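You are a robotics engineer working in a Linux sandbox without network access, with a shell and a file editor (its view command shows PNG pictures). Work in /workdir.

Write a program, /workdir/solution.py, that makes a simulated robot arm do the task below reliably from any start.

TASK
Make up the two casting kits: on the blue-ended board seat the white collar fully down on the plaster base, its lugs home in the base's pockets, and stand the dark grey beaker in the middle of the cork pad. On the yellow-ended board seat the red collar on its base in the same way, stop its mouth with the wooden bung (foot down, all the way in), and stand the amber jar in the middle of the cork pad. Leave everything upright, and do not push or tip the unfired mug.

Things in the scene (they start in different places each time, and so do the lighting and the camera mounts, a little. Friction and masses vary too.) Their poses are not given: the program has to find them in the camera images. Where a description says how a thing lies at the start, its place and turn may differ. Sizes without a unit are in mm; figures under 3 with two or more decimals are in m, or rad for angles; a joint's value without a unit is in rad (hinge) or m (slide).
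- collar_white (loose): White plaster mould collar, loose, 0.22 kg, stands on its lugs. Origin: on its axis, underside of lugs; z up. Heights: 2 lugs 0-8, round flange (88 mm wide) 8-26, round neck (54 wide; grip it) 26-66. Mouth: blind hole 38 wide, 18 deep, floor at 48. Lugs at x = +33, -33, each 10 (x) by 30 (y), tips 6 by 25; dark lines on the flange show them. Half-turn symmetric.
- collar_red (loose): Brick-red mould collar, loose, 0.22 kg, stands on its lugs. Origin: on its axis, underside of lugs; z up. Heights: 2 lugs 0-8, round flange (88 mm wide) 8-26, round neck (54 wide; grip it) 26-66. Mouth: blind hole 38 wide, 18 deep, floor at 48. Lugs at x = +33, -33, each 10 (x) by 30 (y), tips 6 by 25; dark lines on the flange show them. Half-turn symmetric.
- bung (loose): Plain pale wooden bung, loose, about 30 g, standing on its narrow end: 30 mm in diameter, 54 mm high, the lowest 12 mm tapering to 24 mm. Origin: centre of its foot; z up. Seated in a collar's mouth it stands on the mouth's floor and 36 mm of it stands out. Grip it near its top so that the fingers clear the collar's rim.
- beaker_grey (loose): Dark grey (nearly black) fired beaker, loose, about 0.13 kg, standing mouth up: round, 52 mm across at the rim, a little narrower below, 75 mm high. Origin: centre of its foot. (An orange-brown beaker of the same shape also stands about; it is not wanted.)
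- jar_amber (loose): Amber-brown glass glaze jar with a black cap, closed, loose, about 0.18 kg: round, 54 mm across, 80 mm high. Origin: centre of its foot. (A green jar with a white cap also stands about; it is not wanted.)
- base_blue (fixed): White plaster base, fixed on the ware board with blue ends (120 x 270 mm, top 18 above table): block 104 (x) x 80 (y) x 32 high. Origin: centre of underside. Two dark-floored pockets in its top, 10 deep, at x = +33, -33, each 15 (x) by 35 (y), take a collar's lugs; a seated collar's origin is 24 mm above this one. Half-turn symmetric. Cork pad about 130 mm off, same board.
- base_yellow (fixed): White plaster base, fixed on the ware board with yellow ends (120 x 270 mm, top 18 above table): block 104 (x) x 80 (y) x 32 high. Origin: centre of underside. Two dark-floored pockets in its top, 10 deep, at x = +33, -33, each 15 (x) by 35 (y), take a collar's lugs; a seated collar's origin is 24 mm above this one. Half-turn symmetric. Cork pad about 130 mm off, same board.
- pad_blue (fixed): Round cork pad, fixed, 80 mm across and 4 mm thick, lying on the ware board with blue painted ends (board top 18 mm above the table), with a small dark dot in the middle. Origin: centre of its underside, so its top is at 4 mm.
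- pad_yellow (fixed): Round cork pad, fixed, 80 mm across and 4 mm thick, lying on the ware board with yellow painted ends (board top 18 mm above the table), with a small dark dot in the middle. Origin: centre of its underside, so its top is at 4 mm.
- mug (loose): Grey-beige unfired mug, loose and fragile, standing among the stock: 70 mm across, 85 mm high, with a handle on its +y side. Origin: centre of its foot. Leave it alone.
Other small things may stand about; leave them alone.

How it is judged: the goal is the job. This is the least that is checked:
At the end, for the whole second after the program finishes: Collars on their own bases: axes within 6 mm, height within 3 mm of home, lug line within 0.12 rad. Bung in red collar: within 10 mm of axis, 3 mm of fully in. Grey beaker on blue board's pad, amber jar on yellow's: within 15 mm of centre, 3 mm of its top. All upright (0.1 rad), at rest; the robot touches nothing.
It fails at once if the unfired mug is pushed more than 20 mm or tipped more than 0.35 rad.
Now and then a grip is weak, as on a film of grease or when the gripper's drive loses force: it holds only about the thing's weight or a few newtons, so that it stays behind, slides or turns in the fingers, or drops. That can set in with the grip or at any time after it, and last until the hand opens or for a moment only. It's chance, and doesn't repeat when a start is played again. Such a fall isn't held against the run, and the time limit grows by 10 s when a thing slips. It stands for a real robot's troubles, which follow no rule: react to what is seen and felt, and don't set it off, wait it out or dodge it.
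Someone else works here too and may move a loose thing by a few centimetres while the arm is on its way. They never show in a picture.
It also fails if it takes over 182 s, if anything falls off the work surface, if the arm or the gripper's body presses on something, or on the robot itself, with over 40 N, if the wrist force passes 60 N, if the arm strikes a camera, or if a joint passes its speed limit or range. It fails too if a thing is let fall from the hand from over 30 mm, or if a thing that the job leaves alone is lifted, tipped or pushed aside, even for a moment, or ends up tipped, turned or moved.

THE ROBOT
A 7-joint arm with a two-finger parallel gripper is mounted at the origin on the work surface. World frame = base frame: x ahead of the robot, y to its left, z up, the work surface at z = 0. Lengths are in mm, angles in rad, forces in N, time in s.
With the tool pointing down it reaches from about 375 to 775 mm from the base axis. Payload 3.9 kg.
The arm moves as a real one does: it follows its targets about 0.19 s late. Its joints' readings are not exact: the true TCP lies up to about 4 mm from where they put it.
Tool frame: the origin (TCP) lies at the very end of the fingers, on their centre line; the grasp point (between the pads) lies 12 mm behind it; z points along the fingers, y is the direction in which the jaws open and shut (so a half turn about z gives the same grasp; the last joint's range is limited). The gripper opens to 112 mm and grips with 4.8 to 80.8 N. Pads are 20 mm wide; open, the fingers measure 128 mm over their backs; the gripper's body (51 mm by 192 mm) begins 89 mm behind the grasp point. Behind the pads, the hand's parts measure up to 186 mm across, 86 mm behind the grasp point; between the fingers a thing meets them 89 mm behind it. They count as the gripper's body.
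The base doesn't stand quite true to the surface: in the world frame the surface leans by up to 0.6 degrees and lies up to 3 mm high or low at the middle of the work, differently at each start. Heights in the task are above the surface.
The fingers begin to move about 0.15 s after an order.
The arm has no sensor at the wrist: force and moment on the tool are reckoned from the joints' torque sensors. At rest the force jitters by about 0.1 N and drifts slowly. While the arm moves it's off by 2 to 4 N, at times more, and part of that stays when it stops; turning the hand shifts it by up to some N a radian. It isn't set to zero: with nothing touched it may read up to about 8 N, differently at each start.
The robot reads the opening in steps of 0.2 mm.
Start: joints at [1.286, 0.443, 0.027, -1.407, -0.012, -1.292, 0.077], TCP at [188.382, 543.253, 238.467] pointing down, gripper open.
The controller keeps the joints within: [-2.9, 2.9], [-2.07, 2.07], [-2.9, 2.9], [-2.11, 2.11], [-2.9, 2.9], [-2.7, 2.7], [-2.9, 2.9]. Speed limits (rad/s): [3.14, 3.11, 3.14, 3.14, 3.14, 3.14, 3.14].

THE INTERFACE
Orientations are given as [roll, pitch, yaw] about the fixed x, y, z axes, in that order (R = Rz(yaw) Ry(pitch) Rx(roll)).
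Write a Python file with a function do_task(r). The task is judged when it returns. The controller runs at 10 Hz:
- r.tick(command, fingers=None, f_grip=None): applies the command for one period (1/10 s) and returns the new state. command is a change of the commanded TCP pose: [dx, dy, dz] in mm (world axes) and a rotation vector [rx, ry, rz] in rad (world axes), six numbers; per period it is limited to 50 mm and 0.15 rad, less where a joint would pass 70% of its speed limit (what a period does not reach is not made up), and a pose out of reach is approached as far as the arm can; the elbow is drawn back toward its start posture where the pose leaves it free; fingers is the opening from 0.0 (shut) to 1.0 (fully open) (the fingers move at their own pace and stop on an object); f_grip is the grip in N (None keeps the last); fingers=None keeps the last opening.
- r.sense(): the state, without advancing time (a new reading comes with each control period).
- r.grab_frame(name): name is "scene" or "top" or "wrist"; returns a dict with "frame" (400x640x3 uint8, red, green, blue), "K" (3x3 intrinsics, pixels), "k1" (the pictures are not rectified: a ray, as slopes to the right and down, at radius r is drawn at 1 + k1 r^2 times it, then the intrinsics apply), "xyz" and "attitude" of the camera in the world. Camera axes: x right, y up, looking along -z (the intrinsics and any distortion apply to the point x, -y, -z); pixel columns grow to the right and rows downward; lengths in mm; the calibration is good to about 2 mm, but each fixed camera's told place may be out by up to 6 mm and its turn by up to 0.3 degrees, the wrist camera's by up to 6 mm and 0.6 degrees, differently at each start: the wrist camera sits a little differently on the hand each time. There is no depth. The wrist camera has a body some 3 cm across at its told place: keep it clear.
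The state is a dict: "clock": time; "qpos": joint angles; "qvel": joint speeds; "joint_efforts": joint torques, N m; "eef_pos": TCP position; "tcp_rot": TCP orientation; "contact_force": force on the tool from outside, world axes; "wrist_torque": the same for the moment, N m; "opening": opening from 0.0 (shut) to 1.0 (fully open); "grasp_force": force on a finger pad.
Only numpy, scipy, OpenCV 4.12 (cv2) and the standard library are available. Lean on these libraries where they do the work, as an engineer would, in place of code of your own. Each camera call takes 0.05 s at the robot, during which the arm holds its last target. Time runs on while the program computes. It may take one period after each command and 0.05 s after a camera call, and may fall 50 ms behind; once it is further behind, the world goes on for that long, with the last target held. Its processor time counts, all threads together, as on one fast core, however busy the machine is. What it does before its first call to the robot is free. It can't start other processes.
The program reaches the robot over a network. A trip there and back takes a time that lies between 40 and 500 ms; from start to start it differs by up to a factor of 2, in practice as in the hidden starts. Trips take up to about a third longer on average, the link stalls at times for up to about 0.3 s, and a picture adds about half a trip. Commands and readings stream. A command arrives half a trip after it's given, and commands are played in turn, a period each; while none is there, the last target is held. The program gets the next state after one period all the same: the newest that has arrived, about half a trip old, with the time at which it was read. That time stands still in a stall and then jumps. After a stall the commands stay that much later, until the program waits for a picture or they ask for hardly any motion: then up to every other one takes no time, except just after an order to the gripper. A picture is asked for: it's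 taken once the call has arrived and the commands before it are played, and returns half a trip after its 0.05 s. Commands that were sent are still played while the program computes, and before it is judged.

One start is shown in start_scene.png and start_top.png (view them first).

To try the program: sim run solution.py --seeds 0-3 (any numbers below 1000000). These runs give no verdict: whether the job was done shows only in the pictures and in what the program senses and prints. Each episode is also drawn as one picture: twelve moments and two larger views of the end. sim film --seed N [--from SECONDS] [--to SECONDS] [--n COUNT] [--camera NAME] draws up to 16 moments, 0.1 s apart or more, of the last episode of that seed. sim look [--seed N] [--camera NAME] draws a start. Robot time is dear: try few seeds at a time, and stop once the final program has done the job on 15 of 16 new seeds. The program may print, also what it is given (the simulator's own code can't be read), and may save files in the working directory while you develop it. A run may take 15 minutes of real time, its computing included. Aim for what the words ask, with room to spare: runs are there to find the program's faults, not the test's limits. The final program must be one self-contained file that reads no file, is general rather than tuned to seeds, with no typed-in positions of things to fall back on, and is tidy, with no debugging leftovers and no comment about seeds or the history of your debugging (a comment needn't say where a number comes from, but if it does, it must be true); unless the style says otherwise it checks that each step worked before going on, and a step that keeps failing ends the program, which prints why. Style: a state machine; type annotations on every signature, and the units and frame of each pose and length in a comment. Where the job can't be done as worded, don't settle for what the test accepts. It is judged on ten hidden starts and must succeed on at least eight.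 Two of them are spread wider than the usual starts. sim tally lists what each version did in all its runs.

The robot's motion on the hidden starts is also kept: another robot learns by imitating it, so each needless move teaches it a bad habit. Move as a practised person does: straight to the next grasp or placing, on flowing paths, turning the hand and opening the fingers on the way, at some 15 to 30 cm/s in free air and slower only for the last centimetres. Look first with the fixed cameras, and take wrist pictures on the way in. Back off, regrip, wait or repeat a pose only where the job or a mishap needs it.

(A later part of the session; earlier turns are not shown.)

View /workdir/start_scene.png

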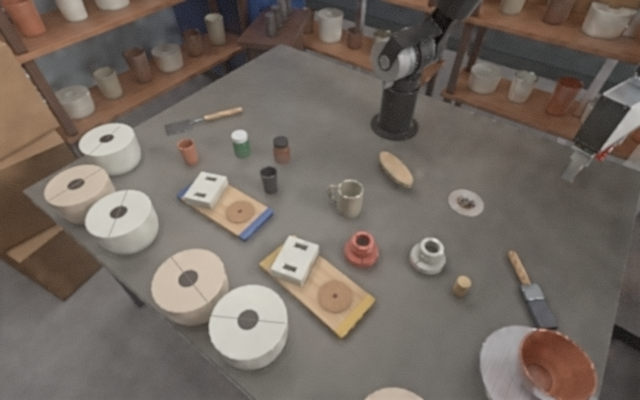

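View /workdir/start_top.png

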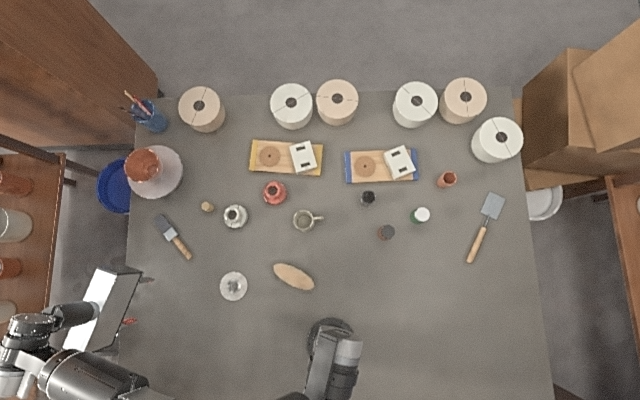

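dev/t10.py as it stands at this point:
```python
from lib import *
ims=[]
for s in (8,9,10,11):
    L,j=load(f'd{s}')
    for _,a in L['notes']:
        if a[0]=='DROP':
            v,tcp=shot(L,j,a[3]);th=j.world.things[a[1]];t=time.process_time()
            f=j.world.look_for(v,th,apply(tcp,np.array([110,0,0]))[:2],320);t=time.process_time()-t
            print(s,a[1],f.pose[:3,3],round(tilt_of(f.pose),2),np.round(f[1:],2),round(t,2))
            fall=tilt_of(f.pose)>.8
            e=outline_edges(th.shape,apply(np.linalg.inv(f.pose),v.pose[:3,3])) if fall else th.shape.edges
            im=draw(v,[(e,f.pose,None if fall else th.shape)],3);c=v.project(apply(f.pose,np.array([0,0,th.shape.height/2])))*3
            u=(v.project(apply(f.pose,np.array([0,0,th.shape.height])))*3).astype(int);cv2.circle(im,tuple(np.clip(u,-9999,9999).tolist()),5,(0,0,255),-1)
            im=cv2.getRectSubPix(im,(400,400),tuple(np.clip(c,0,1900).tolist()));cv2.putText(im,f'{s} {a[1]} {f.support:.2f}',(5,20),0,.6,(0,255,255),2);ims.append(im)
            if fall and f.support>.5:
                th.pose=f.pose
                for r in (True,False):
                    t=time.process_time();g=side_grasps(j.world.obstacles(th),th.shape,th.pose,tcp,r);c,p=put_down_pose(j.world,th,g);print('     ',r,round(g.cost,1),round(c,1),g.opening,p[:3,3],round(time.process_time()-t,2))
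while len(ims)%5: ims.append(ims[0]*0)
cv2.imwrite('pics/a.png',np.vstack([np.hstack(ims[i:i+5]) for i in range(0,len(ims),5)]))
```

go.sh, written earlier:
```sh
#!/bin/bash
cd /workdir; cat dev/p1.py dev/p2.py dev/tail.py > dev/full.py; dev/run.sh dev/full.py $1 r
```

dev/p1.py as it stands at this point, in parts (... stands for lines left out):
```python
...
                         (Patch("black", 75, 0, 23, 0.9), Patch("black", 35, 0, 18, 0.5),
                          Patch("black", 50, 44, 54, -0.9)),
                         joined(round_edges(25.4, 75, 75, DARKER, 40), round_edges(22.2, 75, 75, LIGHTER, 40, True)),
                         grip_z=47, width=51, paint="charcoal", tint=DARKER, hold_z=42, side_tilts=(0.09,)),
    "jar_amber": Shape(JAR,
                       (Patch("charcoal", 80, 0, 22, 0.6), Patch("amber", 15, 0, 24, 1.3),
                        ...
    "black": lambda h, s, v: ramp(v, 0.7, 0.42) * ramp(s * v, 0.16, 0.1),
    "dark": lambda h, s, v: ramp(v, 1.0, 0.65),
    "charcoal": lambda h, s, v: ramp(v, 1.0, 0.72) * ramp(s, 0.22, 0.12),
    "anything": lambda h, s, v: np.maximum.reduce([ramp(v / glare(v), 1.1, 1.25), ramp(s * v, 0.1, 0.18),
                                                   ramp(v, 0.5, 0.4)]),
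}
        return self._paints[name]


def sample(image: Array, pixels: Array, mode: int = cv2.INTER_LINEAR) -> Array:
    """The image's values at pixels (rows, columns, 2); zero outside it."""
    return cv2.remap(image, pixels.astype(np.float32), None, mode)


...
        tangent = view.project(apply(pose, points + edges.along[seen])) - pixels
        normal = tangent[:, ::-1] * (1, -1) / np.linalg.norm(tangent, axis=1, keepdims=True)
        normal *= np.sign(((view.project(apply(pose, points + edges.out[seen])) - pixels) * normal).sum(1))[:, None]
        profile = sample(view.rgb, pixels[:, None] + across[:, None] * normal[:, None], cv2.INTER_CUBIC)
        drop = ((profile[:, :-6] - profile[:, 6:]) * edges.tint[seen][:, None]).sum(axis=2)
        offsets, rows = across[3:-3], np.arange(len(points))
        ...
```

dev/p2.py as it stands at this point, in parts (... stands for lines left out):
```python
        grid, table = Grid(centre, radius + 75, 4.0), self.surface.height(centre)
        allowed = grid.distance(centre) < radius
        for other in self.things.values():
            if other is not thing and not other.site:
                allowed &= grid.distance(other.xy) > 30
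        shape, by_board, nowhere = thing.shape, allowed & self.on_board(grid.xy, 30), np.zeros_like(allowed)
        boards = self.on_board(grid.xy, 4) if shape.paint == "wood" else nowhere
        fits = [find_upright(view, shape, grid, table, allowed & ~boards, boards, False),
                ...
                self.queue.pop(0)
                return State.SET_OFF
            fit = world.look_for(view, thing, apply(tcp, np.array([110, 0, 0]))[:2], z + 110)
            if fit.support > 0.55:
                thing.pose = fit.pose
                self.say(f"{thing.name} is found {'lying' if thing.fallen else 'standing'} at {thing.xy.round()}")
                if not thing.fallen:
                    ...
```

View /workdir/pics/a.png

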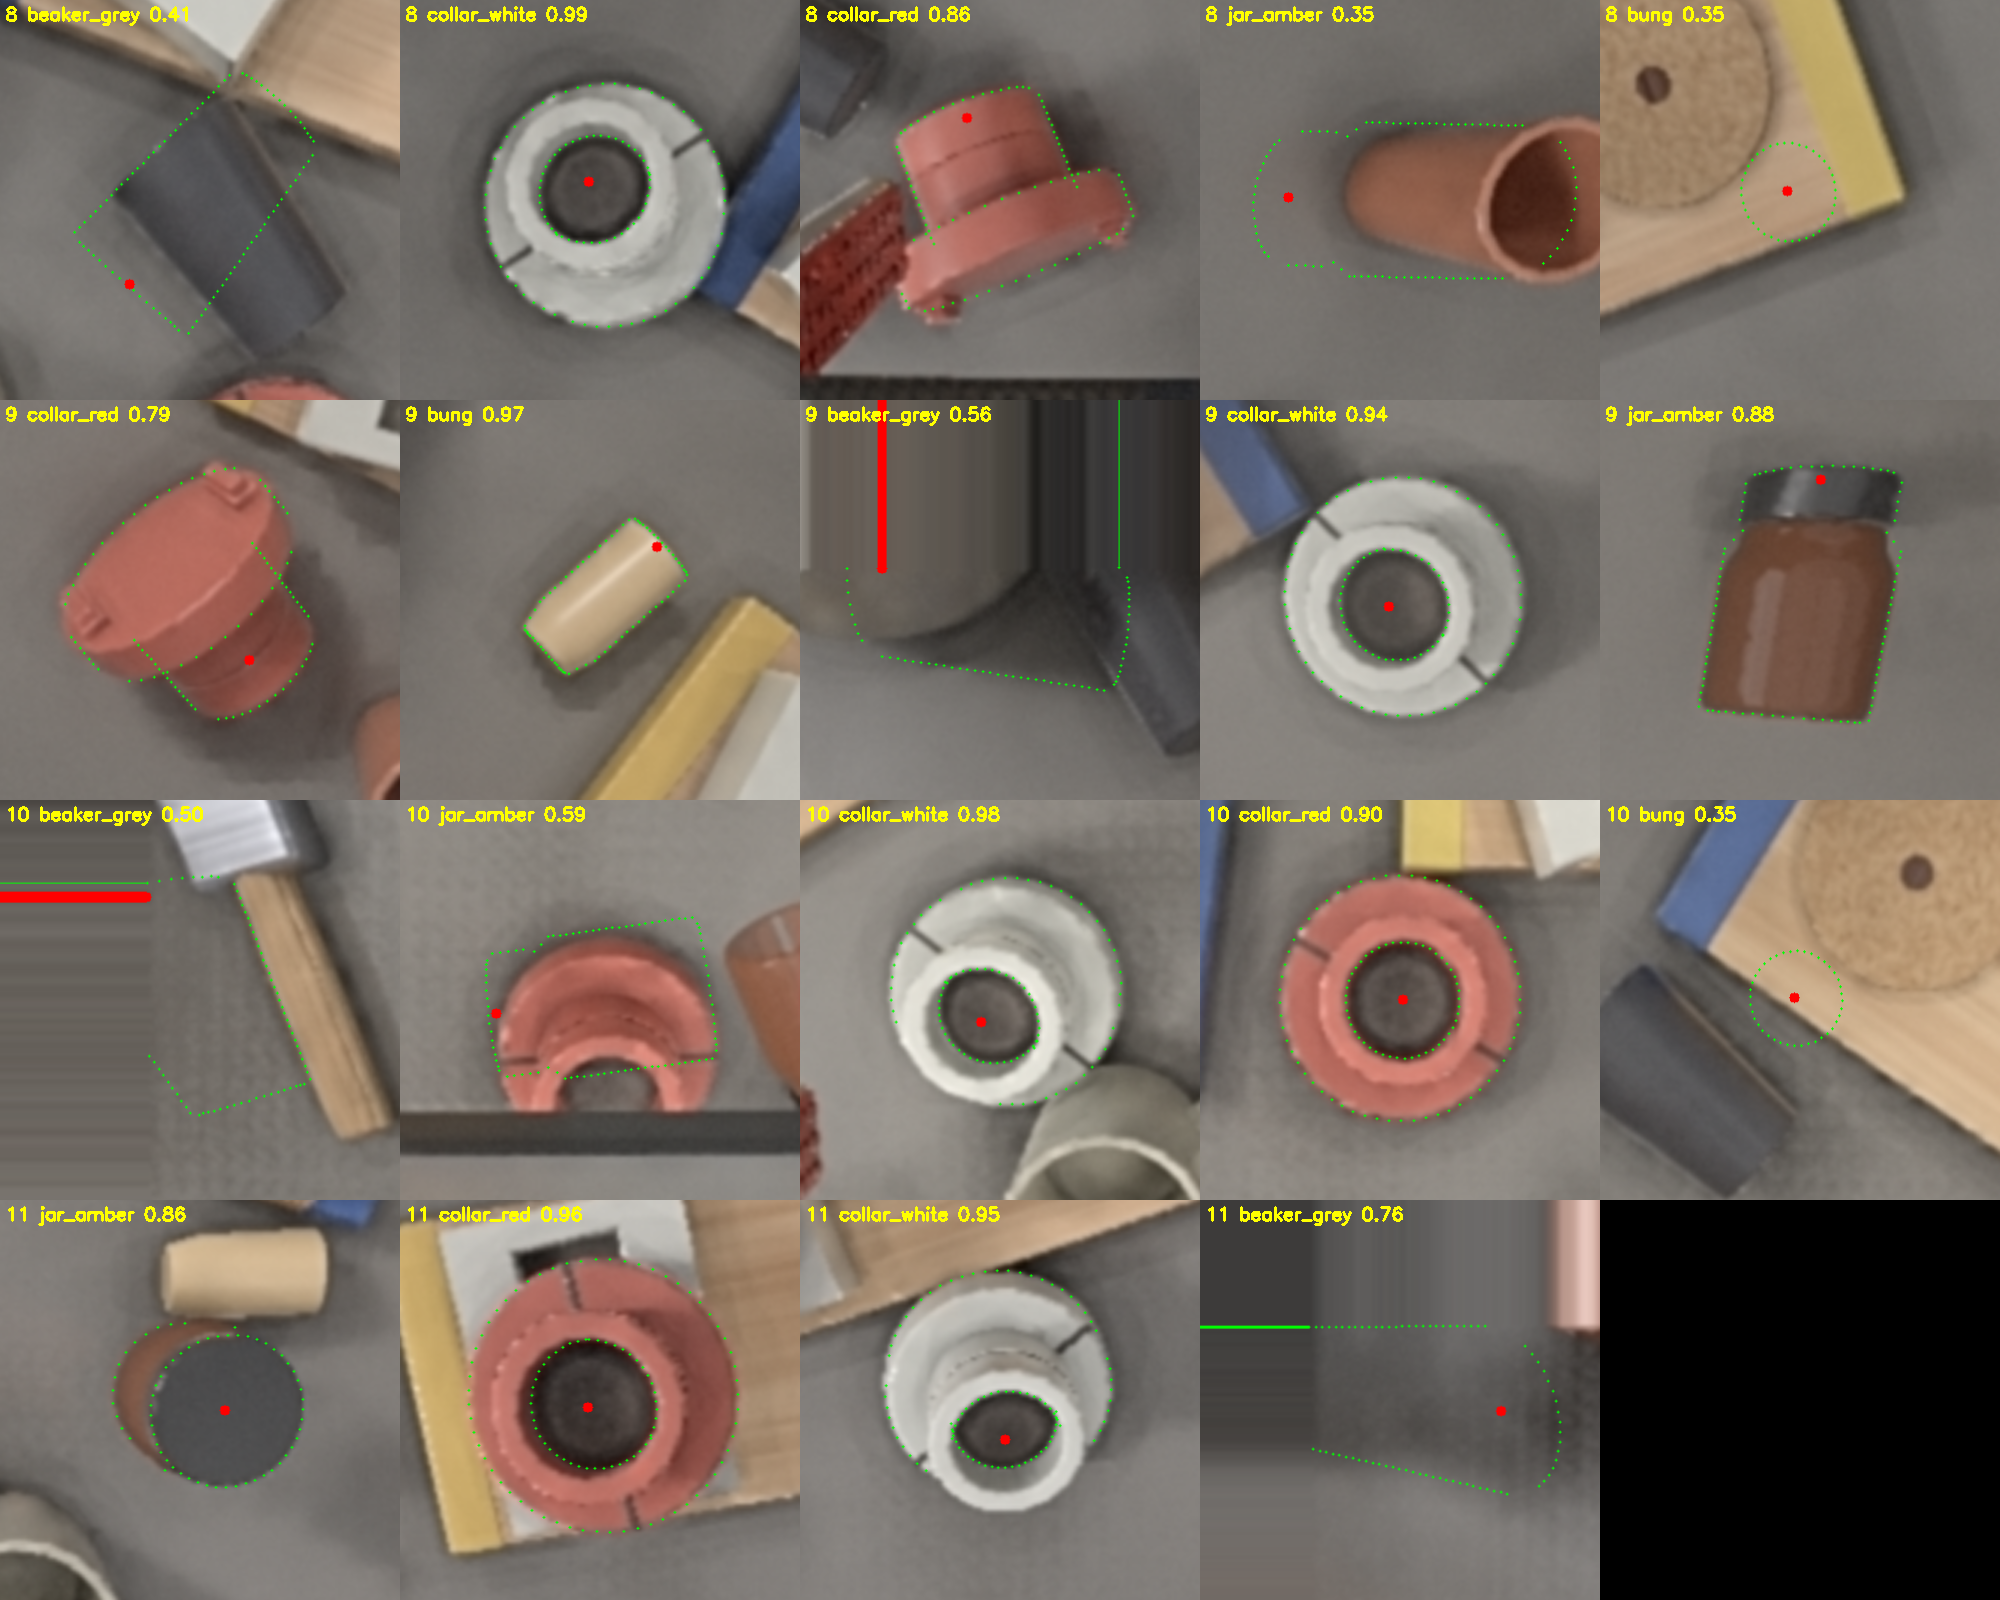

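```bash
cd /workdir; python3 - <<'E'
s=open('dev/p1.py').read()
s=s.replace('paint="charcoal", tint=DARKER','paint="slate", tint=DARKER')
s=s.replace('''    "anything": lambda''','''    "slate": lambda h, s, v: band(h, 190, 205, 270, 290) * band(s, 0.02, 0.07, 0.35, 0.45) * ramp(v, 1.05, 0.85),
    "anything": lambda''')
s=s.replace('''def sample(image: Array, pixels: Array, mode: int = cv2.INTER_LINEAR) -> Array:
    """The image's values at pixels (rows, columns, 2); zero outside it."""
    return cv2.remap(image, pixels.astype(np.float32), None, mode)''','''def sample(image: Array, pixels: Array, mode: int = cv2.INTER_LINEAR, border: int = cv2.BORDER_CONSTANT) -> Array:
    """The image's values at pixels (rows, columns, 2); by default zero outside it."""
    return cv2.remap(image, pixels.astype(np.float32), None, mode, borderMode=border)''')
s=s.replace("normal[:, None], cv2.INTER_CUBIC)","normal[:, None], cv2.INTER_CUBIC,\n                         cv2.BORDER_REPLICATE)")
open('dev/p1.py','w').write(s)
s=open('dev/p2.py').read()
s=s.replace("""            if other is not thing and not other.site:
                allowed &= grid.distance(other.xy) > 30
""","""            if other is not thing and np.linalg.norm(other.xy - centre) < radius + 100:
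                view.cover(view.clear, apply(other.pose, other.shape.hull * (0.8, 0.8, 1)), 0)
""")
s=s.replace("            if fit.support > 0.55:\n                thing.pose = fit.pose","            if fit.support > 0.6:\n                thing.pose = fit.pose")
open('dev/p2.py','w').write(s)
E
cat dev/p1.py dev/p2.py dev/tail.py > dev/full.py; python3 dev/t10.py | grep -A2 -e beaker -e jar -e bung | grep -v look_for;  dev/go.sh 3-6
```

View /workdir/pics/a.png

```text
8 beaker_grey [545.86 189.18  17.84] 1.5 [1.   0.73] 0.16
      True 58.9 1.6 75 [550.  60.   0.] 0.11
      False 6.5 3.3 61 [549.32 -47.41  20.82] 0.6
--
8 jar_amber [ 736.77 -102.22   46.01] 1.58 [1.   0.31] 0.38
8 bung [ 629.11 -205.66    6.94] 0.0 [1.   0.35] 0.11
9 collar_red [485.55 329.04  46.27] 1.89 [1.   0.79] 0.3
--
9 bung [591.41 395.85   8.12] 1.47 [1.   0.97] 0.15
      True 105.5 1.4 40 [445. 445.   0.] 0.1
      False 0.7 2.9 78 [319.32 427.15  13.75] 0.31
--
9 beaker_grey [745.35  12.48  18.99] 1.49 [0.72 0.67] 0.4
      True 161.1 2.4 75 [ 550. -115.    0.] 0.09
      False 0.4 4.7 75 [ 430.65 -219.52   20.16] 0.55
--
9 jar_amber [ 533.83 -471.68   24.82] 1.6 [1.   0.88] 0.31
      True 162.6 0.9 77 [ 550. -430.    0.] 0.12
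      False 0.0 2.7 77 [ 488.2  -494.68   28.61] 0.66
--
10 beaker_grey [478.74 306.29  18.43] 1.47 [0.85 0.89] 0.15
      True 61.1 1.0 75 [515. 445.   0.] 0.1
      False 59.5 2.4 85 [437.45 419.71  18.91] 0.32
--
10 jar_amber [639.72 313.2   44.47] 1.57 [0.77 0.34] 0.41
10 collar_white [ 547.64 -204.47    0.66] 0.01 [0.9  0.98] 0.74
--
10 bung [544.76 315.63   8.43] 0.0 [1.   0.35] 0.21
11 jar_amber [531.24  32.03  -1.74] 0.0 [0.64 0.9 ] 0.25
11 collar_red [ 621.95 -140.42   47.56] 0.01 [1.   0.96] 0.49
--
11 beaker_grey [498.28 192.63  13.02] 1.48 [1.  0.8] 0.2
      True 109.9 0.7 61 [515. 200.   0.] 0.11
      False 0.8 2.5 99 [364.95 277.19  19.45] 0.36
seed 3: ran (47.34 s, 0.49 s of it while the program computed)
  peaks (forces smoothed over 0.04 s; joint_speed as a share of its limit): {'wrist_N': 20.58, 'joint_speed': 0.23}; upsets: ['collar_white was moved 25 mm at 2.1 s']
  printed:
             aim collar_white [528. 484.   0.] [511.54 508.4    1.03] [0.94 0.97] 0.014
             grasp 54.225 13.992 [0.05 0.3  0.94]
             load 0.484 0.014 [0.72 0.91]
             in_hand [ 0.36  0.71 37.74] False [0.72 0.87]
             site True True 110.373 [ 612.4  -132.33   17.74] -0.025 [0.93 0.96]
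             site True True 119.353 [560.83  90.6   18.41] -0.233 [0.87 0.97]
             site False True 239.997 [ 619.34 -259.14   17.66] -0.0 [1. 1.]
             site False True 241.927 [571.14 218.81  18.49] -0.0 [1. 1.]
             load 0.576 0.014 [0.72 0.8 ]
             in_hand [ 0.36  0.69 37.74] False [0.72 0.74]
             site True False 14.254 [ 612.12 -132.79   17.84] -0.022 [0.39 0.9 ]
             site False True 140.926 [ 618.99 -259.92   17.68] 0.0 [1. 1.]
             touch 0.331 [ 611.81 -132.     79.92] [-2.01 -1.06  7.09] -2.11 22
             verify [ 0.05  0.7  -1.26] -0.012 [0.9  0.88]
     11.6 s  collar_white is home
             site False True 138.619 [ 618.7  -260.01   17.69] 0.0 [1. 1.]
             aim collar_red [440. -32.   0.] [438.55 -28.78  -2.57] [0.85 0.98] 0.004
             grasp 53.514 14.005 [0.43 0.54 1.11]
             load 1.542 0.001 [0.71 0.99]
             in_hand [ 0.05  0.62 37.9 ] False [0.73 0.92]
             site True False 19.969 [561.49  91.21  18.35] -0.232 [0.49 0.94]
             site False True 145.118 [572.17 219.06  18.38] -0.0 [1. 1.]
             touch -0.977 [561.54  92.08  79.28] [-0.03  0.62  6.59] -1.197 25
             verify [-0.84  0.31 -2.84] 0.003 [0.85 0.96]
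     18.6 s  collar_red is home
             site False True 120.803 [572.25 218.99  18.38] -0.0 [1. 1.]
             aim beaker_grey [448. 232.   0.] [441.52 233.4   -1.8 ] [0.88 0.7 ] 0.001
             site False True 102.291 [572.84 219.91  18.13] -0.0 [1. 1.]
             grasp 49.489 13.887 [0.42 0.42 1.27]
     22.0 s  beaker_grey slipped out of the fingers
             aim beaker_grey [441.52 233.4   -1.8 ] [437.94 231.93  -1.29] [0.7  0.82] 0.0
             grasp 50.673 13.88 [0.27 0.41 1.05]
             load 0.997 0.0 [0.53 0.93]
             in_hand [ 0.58  0.24 48.85] False [0.51 0.85]
             touch 0.014 [ 618.48 -259.39   70.36] [1.05 0.1  5.99] -1.298 17
             verify [-0.34  0.53 -0.64] -0.0 [1.   0.96]
     29.7 s  beaker_grey is home
             aim jar_amber [ 508. -400.    0.] [ 510.93 -399.63   -1.34] [0.7  0.96] 0.001
             grasp 51.857 14.231 [0.08 0.31 0.25]
             load 1.832 0.003 [0.41 0.88]
             in_hand [ 0.56  0.66 46.05] False [0.4  0.88]
             touch 1.018 [572.29 220.91  69.11] [ 1.97 -0.32  4.84] -1.285 15
             verify [-1.09  0.78 -0.6 ] -0.0 [0.79 0.94]
     38.0 s  jar_amber is home
             aim bung [396. 280.   0.] [393.05 281.39  -2.1 ] [1. 1.] 0.0
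             grasp 29.599 14.001 [-0.17 -0.1   0.94]
             load 1.929 0.0 [0.68 0.89]
             in_hand [ 1.26 -0.16 30.74] False [0.65 0.81]
             touch -7.189 [559.72  91.63 113.9 ] [-1.22  0.12  7.99] -1.148 28
             verify [-0.99 -0.14 -2.6 ] -0.0 [1.  0.8]
     45.5 s  bung is home
     45.9 s  both kits are made up
seed 4: ran (38.57 s, 0.48 s of it while the program computed)
  peaks (forces smoothed over 0.04 s; joint_speed as a share of its limit): {'wrist_N': 18.77, 'joint_speed': 0.23}
  printed:
             aim collar_red [532. 320.   0.] [535.23 327.02   0.87] [0.92 0.96] 0.002
             grasp 54.225 14.091 [0.47 0.32 0.65]
             load 0.433 0.002 [0.63 0.9 ]
             in_hand [-0.82 -0.07 37.44] False [0.63 0.88]
             site True True 84.427 [ 589.15 -132.04   19.7 ] 0.04 [0.89 0.98]
             site False True 214.248 [ 573.45 -269.4    19.74] 0.0 [1.   0.29]
             load 0.938 0.001 [0.63 0.97]
             in_hand [-0.91 -0.2  37.44] False [0.63 0.93]
             site True False 12.435 [ 587.39 -132.61   19.81] 0.039 [0.47 0.97]
             site False True 146.094 [ 563.2  -266.36   19.74] 0.0 [1.   0.38]
             touch -0.25 [ 588.29 -132.97   81.  ] [0.19 7.55 1.13] -2.252 21
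             verify [ 0.1   0.78 -1.87] 0.011 [0.87 0.99]
      9.4 s  collar_red is home
             site False True 136.407 [ 579.18 -262.79   19.75] -0.0 [1. 1.]
             aim jar_amber [ 440. -148.    0.] [ 451.34 -145.12    2.53] [0.7  0.98] 0.002
             grasp 52.567 14.405 [0.31 0.3  0.94]
             load 0.159 0.002 [0.42 0.97]
             in_hand [-0.17 -0.36 46.74] False [0.41 0.85]
             touch 0.456 [ 579.23 -262.85   71.1 ] [-0.54  6.45  3.19] -1.56 15
             verify [-0.07  0.76  0.34] 0.0 [0.74 0.95]
     15.4 s  jar_amber is home
             aim collar_white [ 328. -272.    0.] [ 336.7  -273.67    3.24] [0.79 0.98] 0.004
             grasp 54.225 14.1 [ 0.26 -0.19  1.33]
             load 0.488 0.011 [0.64 0.96]
             in_hand [-0.58 -0.29 38.13] False [0.64 0.84]
             site True True 113.137 [568.45  43.5   21.73] -0.127 [0.99 1.  ]
             site False True 233.194 [576.36 173.24  20.4 ] -0.0 [1.   0.92]
             load 0.655 0.011 [0.64 0.85]
             in_hand [-0.64 -0.31 38.13] False [0.64 0.83]
             site True False 9.976 [570.82  42.3   21.65] -0.127 [0.38 0.98]
             site False True 138.219 [578.17 171.69  20.4 ] -0.0 [1.   0.96]
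             touch -1.957 [571.82  42.22  81.82] [-3.1   5.23  6.92] -2.011 24
             verify [ 0.    1.39 -3.4 ] 0.003 [0.92 0.89]
     23.6 s  collar_white is home
             site False True 116.918 [578.61 171.88  20.39] -0.0 [1. 1.]
             aim beaker_grey [444. 164.   0.] [442.28 164.4    1.31] [0.66 0.66] 0.0
             site False True 113.45 [580.62 174.33  20.2 ] -0.0 [1. 1.]
             grasp 50.91 14.042 [0.15 0.2  1.12]
             load -2.037 0.0 [0.42 0.85]
             in_hand [ 0.81 -0.58 48.93] False [0.42 0.82]
             touch -1.465 [580.14 174.49  71.65] [-3.71  1.79  7.62] -2.801 18
             verify [ 0.29  0.66 -0.47] 0.0 [0.95 0.93]
     29.1 s  beaker_grey is home
             aim bung [572. 432.   0.] [573.8  435.71   1.62] [1. 1.] 0.0
             grasp 29.599 14.205 [0.45 0.23 1.2 ]
             load 1.634 0.0 [0.5 0.9]
             in_hand [ 0.32 -1.14 31.  ] False [0.42 0.88]
             touch 0.531 [ 587.67 -132.7   123.34] [-4.33  5.01  6.84] -1.289 17
             verify [0.22 0.02 1.74] -0.0 [1.  0.7]
     36.9 s  bung is home
     37.2 s  both kits are made up
seed 5: ran (42.85 s, 0.47 s of it while the program computed)
  peaks (forces smoothed over 0.04 s; joint_speed as a share of its limit): {'wrist_N': 19.75, 'joint_speed': 0.33}
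  printed:
             aim jar_amber [484. 384.   0.] [483.72 388.88   3.6 ] [0.72 0.97] 0.003
             site True True 183.11 [626.23 345.57  19.46] -0.451 [1.   0.99]
             grasp 52.093 13.424 [0.3  0.43 0.76]
             load 0.233 0.0 [0.35 0.89]
             in_hand [-0.69  0.34 46.56] False [0.35 0.82]
             site True True 92.425 [625.41 344.49  20.61] -0.448 [1. 1.]
             site False True 81.738 [613.58 214.3   19.99] -0.0 [1. 1.]
             load 0.225 0.002 [0.35 0.93]
             in_hand [-0.65  0.29 46.56] False [0.35 0.89]
             touch 0.03 [614.19 215.34  70.6 ] [ 0.5  -2.07  5.92] -2.989 16
             verify [-0.08  0.2  -0.76] 0.0 [0.69 0.94]
      7.8 s  jar_amber is home
             aim beaker_grey [568. -28.   0.] [564.31 -27.1    0.46] [0.66 0.96] 0.0
             site True True 108.992 [683.27  15.23  18.93] -0.091 [0.88 0.97]
             site False True 157.444 [ 677.89 -112.13   18.41] 0.0 [1. 1.]
             grasp 51.146 13.975 [0.08 0.89 0.33]
             load -1.729 0.0 [0.31 0.92]
             in_hand [-0.26  0.45 48.13] False [0.4  0.81]
             site True True 118.552 [683.02  13.8   19.31] -0.092 [1. 1.]
             touch -0.62 [ 678.47 -111.42   70.15] [ 0.56 -2.59  6.  ] -0.175 17
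             verify [-0.22  0.36 -2.33] -0.0 [0.88 0.9 ]
     13.9 s  beaker_grey is home
             site True True 125.435 [683.17  13.3   19.73] -0.091 [0.97 0.99]
             aim collar_red [ 432. -300.    0.] [ 435.37 -301.4    -1.61] [0.8  0.95] 0.003
             grasp 53.988 14.127 [0.77 0.86 1.03]
     17.3 s  collar_red slipped out of the fingers
             aim collar_red [ 435.37 -301.4    -1.61] [ 431.51 -298.44   -2.29] [0.78 0.98] 0.002
             grasp 53.514 14.398 [0.48 0.26 1.09]
             load 2.091 0.002 [0.61 0.98]
             in_hand [-0.12  0.32 37.89] False [0.62 0.94]
             site True False 1.506 [626.1  344.21  20.61] -0.449 [0.26 0.92]
             touch 1.079 [626.12 344.76  83.58] [-0.08 -3.93  4.52] -2.187 21
             verify [-0.82 -0.28 -0.65] 0.003 [0.88 0.95]
     25.4 s  collar_red is home
             aim collar_white [424. -12.   0.] [424.4   -9.76  -0.11] [0.72 1.  ] 0.012
             grasp 53.514 14.225 [0.66 0.48 1.36]
             load 2.132 0.014 [0.59 0.77]
             in_hand [-1.51  0.28 38.16] False [0.6  0.74]
             site True False 11.992 [683.47  14.12  19.85] -0.088 [0.36 0.98]
             touch -1.148 [684.68  12.76  80.86] [ 1.58 -7.23  6.68] -2.432 23
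             verify [ 0.22  0.64 -3.65] -0.023 [0.86 0.85]
     33.4 s  collar_white is home
             aim bung [ 564. -184.    0.] [ 565.35 -185.18   -1.57] [1.   0.97] 0.0
             grasp 29.599 14.451 [0.91 1.27 0.97]
             load -0.348 0.0 [0.4  0.88]
             in_hand [ 0.63 -0.07 30.77] False [0.4  0.88]
             touch 0.675 [624.76 344.37 124.06] [ 1.48 -3.39  8.5 ] -2.358 17
             verify [-0.33 -0.49  0.27] -0.0 [1.  0.8]
     41.1 s  bung is home
     41.5 s  both kits are made up
seed 6: ran (39.96 s, 0.5 s of it while the program computed)
  peaks (forces smoothed over 0.04 s; joint_speed as a share of its limit): {'wrist_N': 16.85, 'joint_speed': 0.27}
  printed:
             aim collar_red [540. 436.   0.] [540.71 442.11   3.39] [0.93 0.98] 0.002
             grasp 53.514 14.256 [0.36 0.38 0.75]
             load 1.29 0.002 [0.71 0.88]
             in_hand [ 0.04  0.8  37.55] False [0.72 0.86]
             site True True 149.3 [654.12  51.38  20.82] -0.412 [0.95 0.99]
             site True True 113.319 [ 586.88 -189.1    20.06] -0.079 [1.   0.87]
             site False True 264.78 [651.55 177.75  20.79] 0.0 [0.75 1.  ]
             site False True 245.114 [ 586.96 -319.22   19.84] -0.0 [1. 1.]
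             load 1.244 0.004 [0.71 0.92]
             in_hand [ 0.02  0.74 37.55] False [0.72 0.9 ]
             site True False 13.741 [ 585.73 -189.57   19.78] -0.079 [0.46 0.98]
             site False True 143.517 [ 586.07 -319.83   19.86] -0.0 [1. 1.]
             touch 0.285 [ 586.58 -188.88   81.61] [-0.88 -1.94  5.45] -2.756 21
             verify [ 0.12  0.98 -1.01] -0.004 [0.89 0.99]
     10.3 s  collar_red is home
             site False True 141.533 [ 585.9  -319.99   19.86] 0.0 [1. 1.]
             aim jar_amber [452. -80.   0.] [457.73 -74.69   3.81] [0.64 0.78] 0.015
             grasp 52.093 7.789 [0.71 0.53 1.28]
             load 0.846 0.01 [0.42 0.97]
             in_hand [ 1.19  0.67 47.08] False [0.41 0.7 ]
             touch 0.78 [ 585.43 -318.49   71.95] [ 0.89 -0.51  4.74] -0.998 15
             verify [-0.71  1.22 -0.07] 0.0 [0.79 0.98]
     16.6 s  jar_amber is home
             aim beaker_grey [ 520. -452.    0.] [ 516.99 -446.46    3.27] [0.88 0.84] 0.0
             grasp 50.199 11.849 [0.38 0.35 0.78]
             load 1.069 0.0 [0.49 0.69]
             in_hand [ 0.18  0.46 48.58] False [0.47 0.74]
             site True True 68.488 [655.77  50.77  20.28] -0.408 [0.95 0.99]
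             site False True 61.121 [652.85 176.03  20.53] -0.0 [1. 1.]
             load 0.063 0.0 [0.47 0.82]
             in_hand [ 0.16  0.54 48.58] False [0.46 0.84]
             touch 0.828 [653.14 176.72  73.92] [ 0.37 -2.64  7.5 ] 0.177 15
             verify [-0.29  0.02  0.28] 0.0 [1.   0.86]
     24.3 s  beaker_grey is home
             aim bung [520. 124.   0.] [518.61 125.39   2.25] [1. 1.] 0.0
             grasp 29.362 14.0 [0.28 0.33 1.04]
             load 1.812 0.0 [0.62 0.8 ]
             in_hand [ 0.27  0.33 30.84] False [0.62 0.68]
             touch -0.245 [ 585.99 -187.98  122.38] [-0.47 -0.06  9.49] 0.21 18
             verify [ 0.1   0.32 -0.12] 0.0 [1.   0.93]
     30.8 s  bung is home
             aim collar_white [ 436. -308.    0.] [ 439.44 -304.34    3.6 ] [0.79 0.96] 0.003
             grasp 53.988 14.115 [0.27 0.25 0.99]
             load 0.1 0.002 [0.72 0.8 ]
             in_hand [ 0.31  0.75 37.79] False [0.72 0.77]
             site True False 22.115 [655.55  49.89  20.24] -0.409 [0.5 1. ]
             touch 0.719 [654.45  50.26  82.75] [1.7  0.2  7.99] -3.5 21
             verify [-0.84 -0.47  0.07] -0.004 [0.85 0.85]
     38.3 s  collar_white is home
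     38.6 s  both kits are made up
seed 3 drawn, picture: /workdir/pics/film_40_3.png
seed 4 drawn, picture: /workdir/pics/film_40_4.png
seed 5 drawn, picture: /workdir/pics/film_40_5.png
seed 6 drawn, picture: /workdir/pics/film_40_6.png
4 run
```

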